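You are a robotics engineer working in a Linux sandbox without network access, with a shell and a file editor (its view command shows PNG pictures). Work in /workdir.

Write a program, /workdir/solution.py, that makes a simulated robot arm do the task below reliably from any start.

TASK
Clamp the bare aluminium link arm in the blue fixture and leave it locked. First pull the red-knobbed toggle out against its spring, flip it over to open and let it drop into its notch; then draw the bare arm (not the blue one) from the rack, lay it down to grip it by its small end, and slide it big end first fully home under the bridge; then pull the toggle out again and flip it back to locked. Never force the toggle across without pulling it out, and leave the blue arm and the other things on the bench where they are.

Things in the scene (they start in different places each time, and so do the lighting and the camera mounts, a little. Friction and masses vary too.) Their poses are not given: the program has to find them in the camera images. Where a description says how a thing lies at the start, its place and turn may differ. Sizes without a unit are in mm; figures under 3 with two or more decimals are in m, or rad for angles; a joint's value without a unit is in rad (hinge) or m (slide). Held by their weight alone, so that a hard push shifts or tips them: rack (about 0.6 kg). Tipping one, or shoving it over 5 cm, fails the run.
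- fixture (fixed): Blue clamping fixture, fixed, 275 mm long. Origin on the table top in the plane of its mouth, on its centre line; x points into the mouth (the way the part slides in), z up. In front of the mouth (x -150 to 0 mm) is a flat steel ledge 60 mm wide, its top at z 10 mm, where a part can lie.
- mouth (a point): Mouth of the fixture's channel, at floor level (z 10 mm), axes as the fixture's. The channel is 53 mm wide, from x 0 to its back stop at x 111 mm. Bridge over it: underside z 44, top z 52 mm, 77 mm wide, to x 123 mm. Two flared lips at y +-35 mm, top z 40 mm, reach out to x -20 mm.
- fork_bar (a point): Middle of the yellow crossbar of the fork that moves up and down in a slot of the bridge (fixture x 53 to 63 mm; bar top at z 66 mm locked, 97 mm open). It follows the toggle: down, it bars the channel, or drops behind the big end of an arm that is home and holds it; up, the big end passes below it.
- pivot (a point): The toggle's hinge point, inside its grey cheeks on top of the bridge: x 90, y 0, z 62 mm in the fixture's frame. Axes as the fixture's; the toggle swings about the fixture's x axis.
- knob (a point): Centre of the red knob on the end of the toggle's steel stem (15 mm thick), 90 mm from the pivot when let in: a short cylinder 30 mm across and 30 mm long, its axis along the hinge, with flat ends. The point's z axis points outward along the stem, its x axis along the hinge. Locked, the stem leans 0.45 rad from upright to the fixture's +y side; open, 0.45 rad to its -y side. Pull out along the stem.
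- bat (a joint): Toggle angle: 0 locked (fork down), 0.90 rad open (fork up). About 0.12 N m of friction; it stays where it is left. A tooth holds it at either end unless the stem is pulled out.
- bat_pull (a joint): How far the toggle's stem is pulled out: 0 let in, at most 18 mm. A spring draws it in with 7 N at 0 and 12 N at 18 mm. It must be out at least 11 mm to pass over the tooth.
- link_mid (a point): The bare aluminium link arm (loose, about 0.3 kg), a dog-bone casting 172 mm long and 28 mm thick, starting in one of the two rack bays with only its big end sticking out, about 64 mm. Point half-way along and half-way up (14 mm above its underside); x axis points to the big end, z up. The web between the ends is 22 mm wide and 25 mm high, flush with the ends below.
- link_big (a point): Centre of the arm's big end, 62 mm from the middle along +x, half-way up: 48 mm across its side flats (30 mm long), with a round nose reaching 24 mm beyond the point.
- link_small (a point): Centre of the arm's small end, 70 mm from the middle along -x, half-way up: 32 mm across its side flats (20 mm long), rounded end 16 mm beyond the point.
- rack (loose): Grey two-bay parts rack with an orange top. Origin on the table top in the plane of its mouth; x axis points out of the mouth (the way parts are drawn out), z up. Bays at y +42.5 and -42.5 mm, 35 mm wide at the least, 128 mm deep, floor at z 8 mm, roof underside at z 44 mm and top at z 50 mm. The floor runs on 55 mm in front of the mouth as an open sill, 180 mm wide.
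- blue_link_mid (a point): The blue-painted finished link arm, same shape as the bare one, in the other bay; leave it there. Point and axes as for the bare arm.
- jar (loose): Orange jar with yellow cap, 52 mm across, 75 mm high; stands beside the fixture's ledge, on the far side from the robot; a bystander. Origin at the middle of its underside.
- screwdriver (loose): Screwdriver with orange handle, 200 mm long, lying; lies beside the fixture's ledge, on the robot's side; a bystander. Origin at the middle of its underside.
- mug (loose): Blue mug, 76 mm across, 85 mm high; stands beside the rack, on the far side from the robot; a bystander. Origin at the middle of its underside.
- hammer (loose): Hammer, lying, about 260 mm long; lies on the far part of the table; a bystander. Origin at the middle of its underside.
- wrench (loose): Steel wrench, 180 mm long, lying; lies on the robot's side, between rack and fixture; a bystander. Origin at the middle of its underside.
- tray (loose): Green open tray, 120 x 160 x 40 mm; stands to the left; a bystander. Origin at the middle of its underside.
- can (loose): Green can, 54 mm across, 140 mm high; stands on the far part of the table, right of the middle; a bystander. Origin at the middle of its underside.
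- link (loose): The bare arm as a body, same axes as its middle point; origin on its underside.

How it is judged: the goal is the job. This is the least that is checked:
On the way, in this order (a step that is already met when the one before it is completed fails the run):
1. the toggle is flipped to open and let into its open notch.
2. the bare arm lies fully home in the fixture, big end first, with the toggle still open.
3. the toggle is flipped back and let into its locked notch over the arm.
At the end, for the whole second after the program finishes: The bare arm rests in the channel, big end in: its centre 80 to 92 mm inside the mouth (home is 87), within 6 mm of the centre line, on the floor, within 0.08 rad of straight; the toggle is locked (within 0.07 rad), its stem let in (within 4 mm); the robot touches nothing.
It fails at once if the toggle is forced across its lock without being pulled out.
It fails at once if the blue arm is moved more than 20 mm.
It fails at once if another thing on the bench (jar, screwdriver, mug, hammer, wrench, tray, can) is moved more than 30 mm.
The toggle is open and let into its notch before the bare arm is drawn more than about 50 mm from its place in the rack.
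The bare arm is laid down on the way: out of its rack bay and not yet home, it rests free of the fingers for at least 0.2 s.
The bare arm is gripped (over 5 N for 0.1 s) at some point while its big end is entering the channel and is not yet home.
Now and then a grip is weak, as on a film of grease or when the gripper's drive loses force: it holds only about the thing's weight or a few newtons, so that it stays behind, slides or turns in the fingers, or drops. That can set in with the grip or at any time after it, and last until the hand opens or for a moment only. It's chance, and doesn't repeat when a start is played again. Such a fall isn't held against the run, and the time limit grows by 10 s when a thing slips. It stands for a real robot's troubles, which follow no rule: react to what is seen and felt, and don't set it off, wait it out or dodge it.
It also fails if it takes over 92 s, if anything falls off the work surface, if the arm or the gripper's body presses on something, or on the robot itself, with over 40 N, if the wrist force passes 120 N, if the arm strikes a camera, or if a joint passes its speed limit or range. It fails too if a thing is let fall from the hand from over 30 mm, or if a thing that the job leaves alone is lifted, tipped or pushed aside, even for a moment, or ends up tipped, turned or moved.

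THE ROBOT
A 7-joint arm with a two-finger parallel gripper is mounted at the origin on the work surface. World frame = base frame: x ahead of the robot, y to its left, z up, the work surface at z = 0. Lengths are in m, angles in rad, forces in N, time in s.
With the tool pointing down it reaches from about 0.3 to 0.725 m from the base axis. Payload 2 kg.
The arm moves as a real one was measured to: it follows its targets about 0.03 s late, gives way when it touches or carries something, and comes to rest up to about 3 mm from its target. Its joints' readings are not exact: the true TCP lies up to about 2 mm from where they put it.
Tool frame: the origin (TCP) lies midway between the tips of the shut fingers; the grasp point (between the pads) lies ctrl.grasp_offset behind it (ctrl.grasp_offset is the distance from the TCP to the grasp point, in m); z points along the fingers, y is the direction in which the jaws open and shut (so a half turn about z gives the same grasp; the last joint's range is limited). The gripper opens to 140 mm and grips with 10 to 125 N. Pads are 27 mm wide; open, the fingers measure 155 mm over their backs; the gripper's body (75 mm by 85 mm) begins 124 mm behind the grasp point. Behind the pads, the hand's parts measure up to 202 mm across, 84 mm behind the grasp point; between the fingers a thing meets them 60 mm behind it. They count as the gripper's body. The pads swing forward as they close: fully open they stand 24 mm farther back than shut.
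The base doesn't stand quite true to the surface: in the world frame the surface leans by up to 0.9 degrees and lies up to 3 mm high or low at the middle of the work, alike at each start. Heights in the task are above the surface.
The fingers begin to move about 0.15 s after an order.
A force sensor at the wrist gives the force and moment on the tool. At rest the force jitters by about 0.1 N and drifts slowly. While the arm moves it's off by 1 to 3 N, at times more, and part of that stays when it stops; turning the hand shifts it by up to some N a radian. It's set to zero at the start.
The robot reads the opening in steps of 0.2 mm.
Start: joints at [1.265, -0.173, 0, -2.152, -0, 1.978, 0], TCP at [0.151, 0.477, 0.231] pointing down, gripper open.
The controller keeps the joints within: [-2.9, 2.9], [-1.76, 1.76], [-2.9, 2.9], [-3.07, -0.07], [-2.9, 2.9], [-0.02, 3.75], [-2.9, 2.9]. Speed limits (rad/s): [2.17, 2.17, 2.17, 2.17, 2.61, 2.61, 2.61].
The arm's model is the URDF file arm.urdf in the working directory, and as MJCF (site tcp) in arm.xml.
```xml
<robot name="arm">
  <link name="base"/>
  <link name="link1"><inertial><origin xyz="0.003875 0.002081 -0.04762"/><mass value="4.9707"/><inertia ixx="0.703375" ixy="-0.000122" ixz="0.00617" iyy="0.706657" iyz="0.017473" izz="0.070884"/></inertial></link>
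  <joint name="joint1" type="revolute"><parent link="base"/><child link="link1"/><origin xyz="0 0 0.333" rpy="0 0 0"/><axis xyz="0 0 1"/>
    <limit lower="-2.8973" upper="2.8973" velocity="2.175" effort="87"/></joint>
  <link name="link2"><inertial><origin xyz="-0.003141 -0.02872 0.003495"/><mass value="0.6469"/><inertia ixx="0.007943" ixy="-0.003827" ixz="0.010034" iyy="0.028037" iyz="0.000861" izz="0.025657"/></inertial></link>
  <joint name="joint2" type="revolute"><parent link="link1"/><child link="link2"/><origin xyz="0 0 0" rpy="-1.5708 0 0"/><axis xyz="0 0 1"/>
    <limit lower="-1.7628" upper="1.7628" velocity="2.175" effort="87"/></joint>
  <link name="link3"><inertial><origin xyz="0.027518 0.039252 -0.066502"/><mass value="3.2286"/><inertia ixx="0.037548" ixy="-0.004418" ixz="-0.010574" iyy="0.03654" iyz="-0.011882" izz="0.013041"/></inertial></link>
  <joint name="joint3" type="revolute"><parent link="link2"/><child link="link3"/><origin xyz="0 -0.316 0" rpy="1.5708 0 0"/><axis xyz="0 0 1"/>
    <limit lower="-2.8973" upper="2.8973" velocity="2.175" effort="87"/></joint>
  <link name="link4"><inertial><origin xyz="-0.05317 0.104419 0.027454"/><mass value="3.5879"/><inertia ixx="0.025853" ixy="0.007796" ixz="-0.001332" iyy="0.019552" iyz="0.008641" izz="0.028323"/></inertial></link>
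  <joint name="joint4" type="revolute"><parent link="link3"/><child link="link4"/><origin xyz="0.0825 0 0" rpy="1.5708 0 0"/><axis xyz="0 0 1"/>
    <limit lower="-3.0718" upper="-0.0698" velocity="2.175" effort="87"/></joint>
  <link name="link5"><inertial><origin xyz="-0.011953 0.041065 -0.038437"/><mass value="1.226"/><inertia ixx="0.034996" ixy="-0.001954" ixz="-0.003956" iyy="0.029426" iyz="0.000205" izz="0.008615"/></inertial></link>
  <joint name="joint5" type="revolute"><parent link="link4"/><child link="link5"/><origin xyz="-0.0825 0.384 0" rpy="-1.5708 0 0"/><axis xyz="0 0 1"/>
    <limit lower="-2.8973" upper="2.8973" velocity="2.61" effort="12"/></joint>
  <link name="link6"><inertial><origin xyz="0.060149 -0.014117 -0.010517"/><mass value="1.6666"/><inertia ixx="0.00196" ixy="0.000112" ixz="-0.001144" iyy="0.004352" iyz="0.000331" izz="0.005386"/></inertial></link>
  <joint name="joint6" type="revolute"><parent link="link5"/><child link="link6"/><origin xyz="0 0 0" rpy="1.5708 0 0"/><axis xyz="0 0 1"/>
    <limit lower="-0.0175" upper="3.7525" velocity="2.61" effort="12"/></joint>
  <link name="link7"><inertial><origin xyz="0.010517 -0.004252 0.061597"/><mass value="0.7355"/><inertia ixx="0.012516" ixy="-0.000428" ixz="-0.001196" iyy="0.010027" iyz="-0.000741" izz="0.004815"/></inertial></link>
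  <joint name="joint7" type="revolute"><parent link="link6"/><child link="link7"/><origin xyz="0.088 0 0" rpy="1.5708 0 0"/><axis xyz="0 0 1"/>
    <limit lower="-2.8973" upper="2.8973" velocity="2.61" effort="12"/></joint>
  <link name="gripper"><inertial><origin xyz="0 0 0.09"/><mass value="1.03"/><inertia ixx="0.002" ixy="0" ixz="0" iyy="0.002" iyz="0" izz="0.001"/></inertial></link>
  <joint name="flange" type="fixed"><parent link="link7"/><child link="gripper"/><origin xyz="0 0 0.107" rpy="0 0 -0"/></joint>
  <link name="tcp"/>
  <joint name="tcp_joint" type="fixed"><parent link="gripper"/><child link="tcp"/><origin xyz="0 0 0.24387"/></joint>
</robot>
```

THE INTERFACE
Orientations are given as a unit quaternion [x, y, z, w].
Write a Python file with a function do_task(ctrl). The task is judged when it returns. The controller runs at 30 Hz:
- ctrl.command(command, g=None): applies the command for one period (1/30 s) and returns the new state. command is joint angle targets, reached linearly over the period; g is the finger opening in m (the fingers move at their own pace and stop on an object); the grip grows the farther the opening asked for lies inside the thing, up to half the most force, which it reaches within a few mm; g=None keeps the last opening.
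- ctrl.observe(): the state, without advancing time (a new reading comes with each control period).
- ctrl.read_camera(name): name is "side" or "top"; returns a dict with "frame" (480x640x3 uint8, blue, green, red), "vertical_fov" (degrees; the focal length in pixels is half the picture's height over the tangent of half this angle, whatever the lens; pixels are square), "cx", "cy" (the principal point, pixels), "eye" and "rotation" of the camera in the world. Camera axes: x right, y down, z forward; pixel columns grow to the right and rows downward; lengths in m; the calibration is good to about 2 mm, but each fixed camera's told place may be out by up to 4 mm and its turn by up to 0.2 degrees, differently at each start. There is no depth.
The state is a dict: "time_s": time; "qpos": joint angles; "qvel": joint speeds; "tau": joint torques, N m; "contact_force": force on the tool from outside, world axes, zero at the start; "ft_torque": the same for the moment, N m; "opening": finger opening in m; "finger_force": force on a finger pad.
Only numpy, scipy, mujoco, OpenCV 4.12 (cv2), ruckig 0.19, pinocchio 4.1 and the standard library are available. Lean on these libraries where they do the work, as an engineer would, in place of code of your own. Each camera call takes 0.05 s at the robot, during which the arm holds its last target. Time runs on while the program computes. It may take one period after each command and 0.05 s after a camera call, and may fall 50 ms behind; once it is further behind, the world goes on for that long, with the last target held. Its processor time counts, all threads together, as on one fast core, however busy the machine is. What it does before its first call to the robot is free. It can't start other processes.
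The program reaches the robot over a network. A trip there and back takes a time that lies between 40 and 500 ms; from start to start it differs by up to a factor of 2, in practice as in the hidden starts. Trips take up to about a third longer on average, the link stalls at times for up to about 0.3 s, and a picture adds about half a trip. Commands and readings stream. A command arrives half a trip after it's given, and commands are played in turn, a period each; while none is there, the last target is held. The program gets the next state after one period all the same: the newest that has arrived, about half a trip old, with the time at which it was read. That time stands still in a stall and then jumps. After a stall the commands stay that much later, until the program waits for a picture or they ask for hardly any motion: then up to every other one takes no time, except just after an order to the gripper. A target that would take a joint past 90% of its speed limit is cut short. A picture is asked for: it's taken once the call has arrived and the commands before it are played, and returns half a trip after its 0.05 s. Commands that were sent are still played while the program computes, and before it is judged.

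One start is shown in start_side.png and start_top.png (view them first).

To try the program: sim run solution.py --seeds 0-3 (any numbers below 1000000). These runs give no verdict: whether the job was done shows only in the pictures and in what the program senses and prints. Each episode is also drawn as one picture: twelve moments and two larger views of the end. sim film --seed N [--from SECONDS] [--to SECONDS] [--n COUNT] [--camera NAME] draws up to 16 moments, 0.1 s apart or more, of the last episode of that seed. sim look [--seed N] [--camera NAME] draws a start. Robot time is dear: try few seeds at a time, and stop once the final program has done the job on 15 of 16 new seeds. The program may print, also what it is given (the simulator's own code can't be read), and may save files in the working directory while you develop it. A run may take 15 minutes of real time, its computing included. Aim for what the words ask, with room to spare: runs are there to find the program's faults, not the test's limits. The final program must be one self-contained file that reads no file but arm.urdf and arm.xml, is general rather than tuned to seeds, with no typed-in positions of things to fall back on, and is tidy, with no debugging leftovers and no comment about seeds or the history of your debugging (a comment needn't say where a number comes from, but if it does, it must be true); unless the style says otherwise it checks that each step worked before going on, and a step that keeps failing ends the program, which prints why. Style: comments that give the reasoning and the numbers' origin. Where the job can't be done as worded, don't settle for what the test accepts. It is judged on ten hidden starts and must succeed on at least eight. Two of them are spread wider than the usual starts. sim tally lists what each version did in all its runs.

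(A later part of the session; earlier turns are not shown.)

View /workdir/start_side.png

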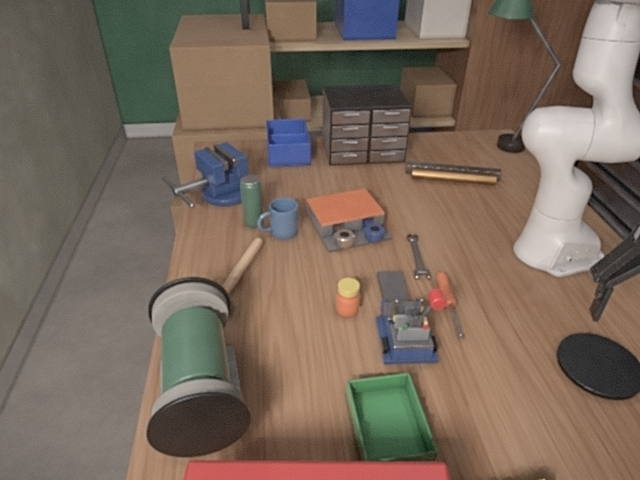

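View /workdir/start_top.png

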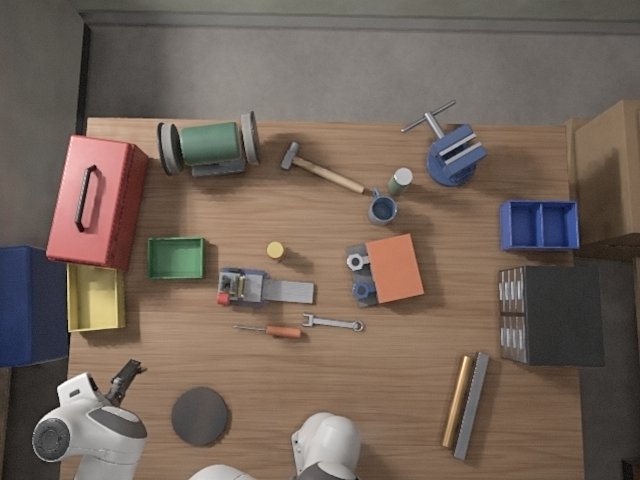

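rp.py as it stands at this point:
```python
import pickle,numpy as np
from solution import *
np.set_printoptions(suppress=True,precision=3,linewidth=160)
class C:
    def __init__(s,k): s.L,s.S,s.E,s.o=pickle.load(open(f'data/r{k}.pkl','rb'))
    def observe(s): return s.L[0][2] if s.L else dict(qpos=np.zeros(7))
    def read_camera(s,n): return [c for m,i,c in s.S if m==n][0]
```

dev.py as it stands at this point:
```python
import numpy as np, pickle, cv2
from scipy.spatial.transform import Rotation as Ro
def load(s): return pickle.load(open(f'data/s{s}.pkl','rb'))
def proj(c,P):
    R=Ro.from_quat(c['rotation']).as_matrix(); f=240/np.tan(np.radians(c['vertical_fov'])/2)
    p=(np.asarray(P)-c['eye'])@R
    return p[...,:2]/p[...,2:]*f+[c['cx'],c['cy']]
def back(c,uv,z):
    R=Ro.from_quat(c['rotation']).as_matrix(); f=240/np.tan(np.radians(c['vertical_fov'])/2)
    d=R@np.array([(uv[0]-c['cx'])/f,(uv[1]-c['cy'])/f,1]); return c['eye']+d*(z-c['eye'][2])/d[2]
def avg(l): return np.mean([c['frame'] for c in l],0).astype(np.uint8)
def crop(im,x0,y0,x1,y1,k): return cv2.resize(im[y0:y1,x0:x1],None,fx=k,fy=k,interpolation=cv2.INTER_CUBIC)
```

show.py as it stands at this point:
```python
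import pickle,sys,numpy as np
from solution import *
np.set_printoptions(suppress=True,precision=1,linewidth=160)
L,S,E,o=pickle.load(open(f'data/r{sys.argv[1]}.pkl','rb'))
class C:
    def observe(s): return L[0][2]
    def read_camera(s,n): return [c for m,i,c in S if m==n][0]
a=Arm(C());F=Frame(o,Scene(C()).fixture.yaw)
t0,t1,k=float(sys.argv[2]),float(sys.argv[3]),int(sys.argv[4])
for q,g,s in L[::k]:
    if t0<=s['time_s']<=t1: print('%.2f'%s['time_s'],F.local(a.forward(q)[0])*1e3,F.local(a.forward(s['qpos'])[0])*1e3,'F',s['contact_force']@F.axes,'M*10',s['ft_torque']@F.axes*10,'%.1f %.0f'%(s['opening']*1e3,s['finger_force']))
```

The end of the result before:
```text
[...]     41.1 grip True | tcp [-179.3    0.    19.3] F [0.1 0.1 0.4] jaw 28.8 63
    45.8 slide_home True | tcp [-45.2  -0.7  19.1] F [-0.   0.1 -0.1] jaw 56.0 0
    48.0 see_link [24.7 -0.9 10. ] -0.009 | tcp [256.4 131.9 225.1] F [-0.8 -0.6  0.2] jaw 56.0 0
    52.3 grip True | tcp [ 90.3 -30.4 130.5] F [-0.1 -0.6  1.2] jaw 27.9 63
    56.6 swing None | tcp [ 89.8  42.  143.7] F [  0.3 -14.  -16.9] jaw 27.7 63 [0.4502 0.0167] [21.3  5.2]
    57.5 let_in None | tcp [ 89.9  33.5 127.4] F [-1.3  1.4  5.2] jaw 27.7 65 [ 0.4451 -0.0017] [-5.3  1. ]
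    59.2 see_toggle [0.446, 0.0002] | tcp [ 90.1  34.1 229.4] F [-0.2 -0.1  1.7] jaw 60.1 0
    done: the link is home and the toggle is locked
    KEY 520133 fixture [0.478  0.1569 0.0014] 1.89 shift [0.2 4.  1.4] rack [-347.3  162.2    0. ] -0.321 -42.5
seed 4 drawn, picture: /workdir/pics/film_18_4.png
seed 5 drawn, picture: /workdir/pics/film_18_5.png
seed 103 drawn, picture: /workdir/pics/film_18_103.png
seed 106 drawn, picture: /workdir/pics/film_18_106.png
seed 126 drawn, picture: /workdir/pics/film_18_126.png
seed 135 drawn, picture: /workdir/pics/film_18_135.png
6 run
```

```bash
cd /workdir; grep -A2 plan_carry out.txt | grep relax; python3 - <<'E'
from rp import *
import dev
c=C('385095');lim=np.array([2.175]*4+[2.61]*3)
v=np.array([np.abs(s['qvel'])/lim for _,_,s in c.L]);i,j=np.unravel_index(v.argmax(),v.shape);print(i,j,v.max())
for k in range(i-16,i+6):print(c.L[k][2]['time_s'],round((c.L[k][0][j]-c.L[k-1][0][j])*30,2),c.L[k][2]['qvel'][j].round(2))
rows=[]
for k in('385095','490133','520133','320615','787207'):
    c=C(k);t=[]
    for n,i,s in c.S:
        if n=='top':
            u=dev.proj(s,c.o).astype(int);t.append(dev.crop(s['frame'],u[0]-50,u[1]-50,u[0]+160,u[1]+70,3))
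    rows.append(np.hstack(t[:3]))
cv2.imwrite('pics/a.png',np.vstack(rows))
E
python3 show.py 217034 40 43.6 4; python3 show.py 320615 27.2 28.5 2
```

View /workdir/pics/a.png

```text
    32.5 relax None | tcp [-47.1   0.2  17.2] F [0.6 0.7 4.1] jaw 45.0 65
    35.1 relax None | tcp [-47.5   0.4  17.5] F [1.1 1.1 5.4] jaw 45.0 65
    33.8 relax None | tcp [-47.7   0.7  17.2] F [0.5 0.3 5. ] jaw 45.0 66
    35.7 relax None | tcp [-47.6   0.2  17.1] F [0.7 0.8 4.8] jaw 45.2 65
    34.6 relax None | tcp [-47.6   1.1  16.9] F [0.8 1.3 5.5] jaw 45.0 66
    34.2 relax None | tcp [-47.8   0.1  17.5] F [0.7 0.6 5.9] jaw 45.0 66
25 0 0.9894470340346649
0.6583 -1.02 -0.74
0.6917 -1.15 -0.9
0.725 -1.28 -1.05
0.7583 -1.39 -1.18
0.7917 -1.46 -1.29
0.8083 -1.49 -1.35
0.8083 -1.5 -1.35
0.8083 -1.5 -1.35
0.8083 -1.5 -1.35
0.8083 -1.5 -1.35
0.9917 -1.5 0.32
1.025 -1.5 0.45
1.0583 -1.5 0.07
1.0917 -1.5 -0.57
1.125 -1.5 -1.29
1.1583 -1.5 -1.87
1.1917 -1.5 -2.15
1.225 -1.5 -2.13
1.2583 -1.5 -2.02
1.2917 -1.5 -1.79
1.325 -1.47 -1.51
1.3583 -1.41 -1.28
40.09 [-180.5    0.    15.6] [-181.6   -0.    16.5] F [ 0.5 -0.9  0.7] M*10 [-0.2 -1.8 -0. ] 31.7 6
40.23 [-172.4    0.    15.7] [-181.1    0.1   16.4] F [-1.3 -0.7  0.4] M*10 [ 0.   1.3 -0.1] 31.7 6
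40.36 [-160.5    0.    15.9] [-172.7    0.2   15.7] F [-0.7 -0.9  1.1] M*10 [ 0.7  1.2 -0.1] 31.7 6
40.49 [-148.5    0.    16. ] [-158.3   -1.    15.9] F [-2.7 -2.5 -0.6] M*10 [-3.   4.1  0.2] 28.6 67
40.62 [-136.6    0.    16.2] [-147.2   -0.5   16. ] F [ 0.2 -1.5 -1.2] M*10 [-1.1 -0.4 -0.1] 28.6 67
40.76 [-124.6    0.    16.4] [-135.5   -0.5   16. ] F [-0.1 -1.   0.8] M*10 [0.8 0.5 0. ] 28.6 67
40.89 [-112.6    0.    16.5] [-123.1   -0.7   16.2] F [ 0.1 -0.2 -0.1] M*10 [0.6 0.4 0.1] 28.6 67
41.02 [-100.6    0.    16.7] [-111.3   -0.6   16.4] F [-0.3  0.3  1.2] M*10 [0.9 1.  0.1] 28.6 67
41.16 [-88.6   0.   16.8] [-99.5  -0.2  16.5] F [-0.1 -0.1  1.6] M*10 [0.9 1.3 0.1] 28.6 67
41.29 [-76.6   0.   17. ] [-87.4   0.3  16.7] F [-0.4 -1.4  0.1] M*10 [ 0.4 -0.4  0. ] 28.6 67
41.42 [-64.6   0.   17.1] [-75.2   0.8  16.9] F [-0.7 -0.4 -0.3] M*10 [ 1.  -0.6 -0. ] 28.6 67
41.56 [-54.9   0.   17.3] [-63.3   0.3  17.1] F [ 0.1 -0.6 -0.1] M*10 [ 0.7 -0.4 -0. ] 28.6 67
41.69 [-52.    0.   17.3] [-53.8   0.1  17.2] F [ 1.6  0.1 -0.6] M*10 [ 0.5 -1.8 -0. ] 28.6 67
41.83 [-51.9   0.   17.3] [-52.2   0.2  17.2] F [ 0.2 -0.9 -0.3] M*10 [ 0.9 -1.5  0.3] 28.6 67
41.96 [-51.    0.   17.3] [-52.2   0.2  17.2] F [ 0.3 -0.4 -0.2] M*10 [ 0.9 -1.5  0.3] 28.6 67
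42.09 [-48.6   0.   17.4] [-52.1   0.2  17.2] F [-0.6 -0.6 -0.3] M*10 [1.3 0.2 0.1] 28.6 67
42.23 [-45.9   0.   17.4] [-50.1  -0.   17.3] F [-0.5 -0.6 -0.6] M*10 [ 0.8  0.3 -0.1] 28.6 67
42.36 [-43.3   0.   17.4] [-46.7   0.   17.3] F [ 0.5  0.  -0.3] M*10 [ 0.8 -0.3 -0. ] 28.6 67
42.49 [-40.6   0.   17.5] [-44.3   0.1  17.4] F [ 0.  -0.7 -0.6] M*10 [0.6 0.  0.1] 28.6 67
42.62 [-38.    0.   17.5] [-41.7   0.   17.4] F [-0.4 -0.7  0. ] M*10 [ 0.7  0.1 -0. ] 28.6 67
42.76 [-35.4   0.   17.5] [-38.8   0.   17.4] F [ 0.  -1.1 -0.4] M*10 [ 0.8  0.  -0.1] 28.6 67
42.89 [-34.1   0.   17.6] [-36.4   0.   17.5] F [ 0.2 -1.  -0.3] M*10 [ 0.7 -0.2  0. ] 28.6 67
43.02 [-34.    0.   17.6] [-35.2   0.1  17.5] F [ 0.1 -0.6 -0.3] M*10 [ 0.8 -0.2 -0.1] 28.6 67
43.16 [-34.    0.   17.6] [-35.2   0.1  17.4] F [ 0.  -0.7 -0.4] M*10 [ 0.7 -0.7  0.2] 28.6 67
43.29 [-34.3   0.   17.5] [-35.2   0.1  17.4] F [ 0.3 -0.5 -0.4] M*10 [ 0.6 -0.6  0. ] 28.6 67
43.42 [-35.2   0.1  17.5] [-35.2   0.1  17.5] F [ 0.2 -0.6 -0.5] M*10 [ 0.6 -0.8  0. ] 28.6 67
43.56 [-35.2   0.1  17.5] [-35.2   0.1  17.5] F [ 0.1 -0.8 -0.4] M*10 [ 0.6 -0.7  0.1] 28.6 67
27.23 [-367.3   26.5   10.7] [-366.9   27.1   11.2] F [ 0.5  0.1 -0.7] M*10 [ 0.7 -1.3 -0.1] 72.0 0
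27.30 [-367.3   26.5   10.3] [-367.    26.9    9.4] F [ 0.2 -0.4 -0.9] M*10 [ 0.6 -1.5  0.1] 72.0 0
27.37 [-367.3   26.5   10.3] [-366.9   26.7    9.4] F [ 0.2 -0.   0.5] M*10 [ 0.9 -1.5 -0. ] 72.0 0
27.43 [-367.3   26.5   10.3] [-366.9   26.6    9.6] F [0.  0.1 0.3] M*10 [ 0.4 -1.7  0. ] 72.0 0
27.50 [-367.3   26.5   10.3] [-366.9   26.6    9.7] F [0.1 0.1 0. ] M*10 [ 0.8 -1.5  0.1] 72.0 0
27.57 [-367.3   26.5   10.3] [-367.    26.6    9.7] F [-0.2  0.3  0.1] M*10 [ 0.8 -1.4 -0.2] 72.0 0
27.63 [-367.3   26.5   10.3] [-366.9   26.6    9.7] F [0.  0.1 0.5] M*10 [ 0.5 -1.5  0.1] 72.0 0
27.70 [-367.3   26.5   10.3] [-366.9   26.5    9.7] F [-0.2 -0.1  0.2] M*10 [ 0.6 -1.5 -0.1] 58.0 0
27.77 [-367.3   26.5   10.3] [-367.    26.    10.7] F [ 0.1 -3.  -1.5] M*10 [-8.7 -3.6  0.7] 45.0 65
27.83 [-367.3   26.5   10.3] [-367.    26.2   10.9] F [ 0.2 -0.3 -3.4] M*10 [-0.3 -2.9  0.3] 45.0 65
27.90 [-367.3   26.5   10.4] [-366.9   26.7   10.3] F [ 0.1 -0.5 -1.8] M*10 [-1.6 -1.4  0.1] 45.0 65
27.97 [-367.3   26.5   10.9] [-366.9   26.8   10.3] F [0.2 0.3 0.7] M*10 [ 0.9 -1.7 -0.2] 45.0 65
28.03 [-367.3   26.5   12.3] [-366.9   26.7   10.3] F [ 0.  -0.2  0.1] M*10 [ 0.4 -1.9  0. ] 45.0 66
28.10 [-367.3   26.5   13.5] [-366.9   26.7   10.4] F [-0.3 -0.2 -2.1] M*10 [-0.3 -1.4  0.3] 45.0 65
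28.17 [-367.3   26.5   13.8] [-366.9   26.6   10.6] F [-0.1 -0.  -2.8] M*10 [ 1.7 -2.  -0.2] 45.0 65
28.23 [-367.3   26.5   13.8] [-367.    26.5   11. ] F [ 0.  -0.3 -3.5] M*10 [ 1.1 -3.4 -0.1] 45.0 65
28.30 [-366.6   26.7   13.9] [-366.9   26.6   11.1] F [-0.3 -0.2 -3.4] M*10 [ 1.1 -3.4 -0.1] 45.0 65
28.37 [-364.1   27.4   14.1] [-366.9   26.8   11.1] F [ 0.1 -0.1 -3.7] M*10 [ 1.3 -3.1 -0. ] 45.0 65
28.43 [-359.3   28.6   14.6] [-366.2   27.    11. ] F [-1.4  0.4 -3. ] M*10 [ 0.6 -1.2 -0.1] 45.0 65
28.50 [-352.8   30.4   15.2] [-363.2   27.8   11.2] F [-1.6 -0.8 -3.3] M*10 [ 0.5  0.2 -0. ] 45.0 65
```

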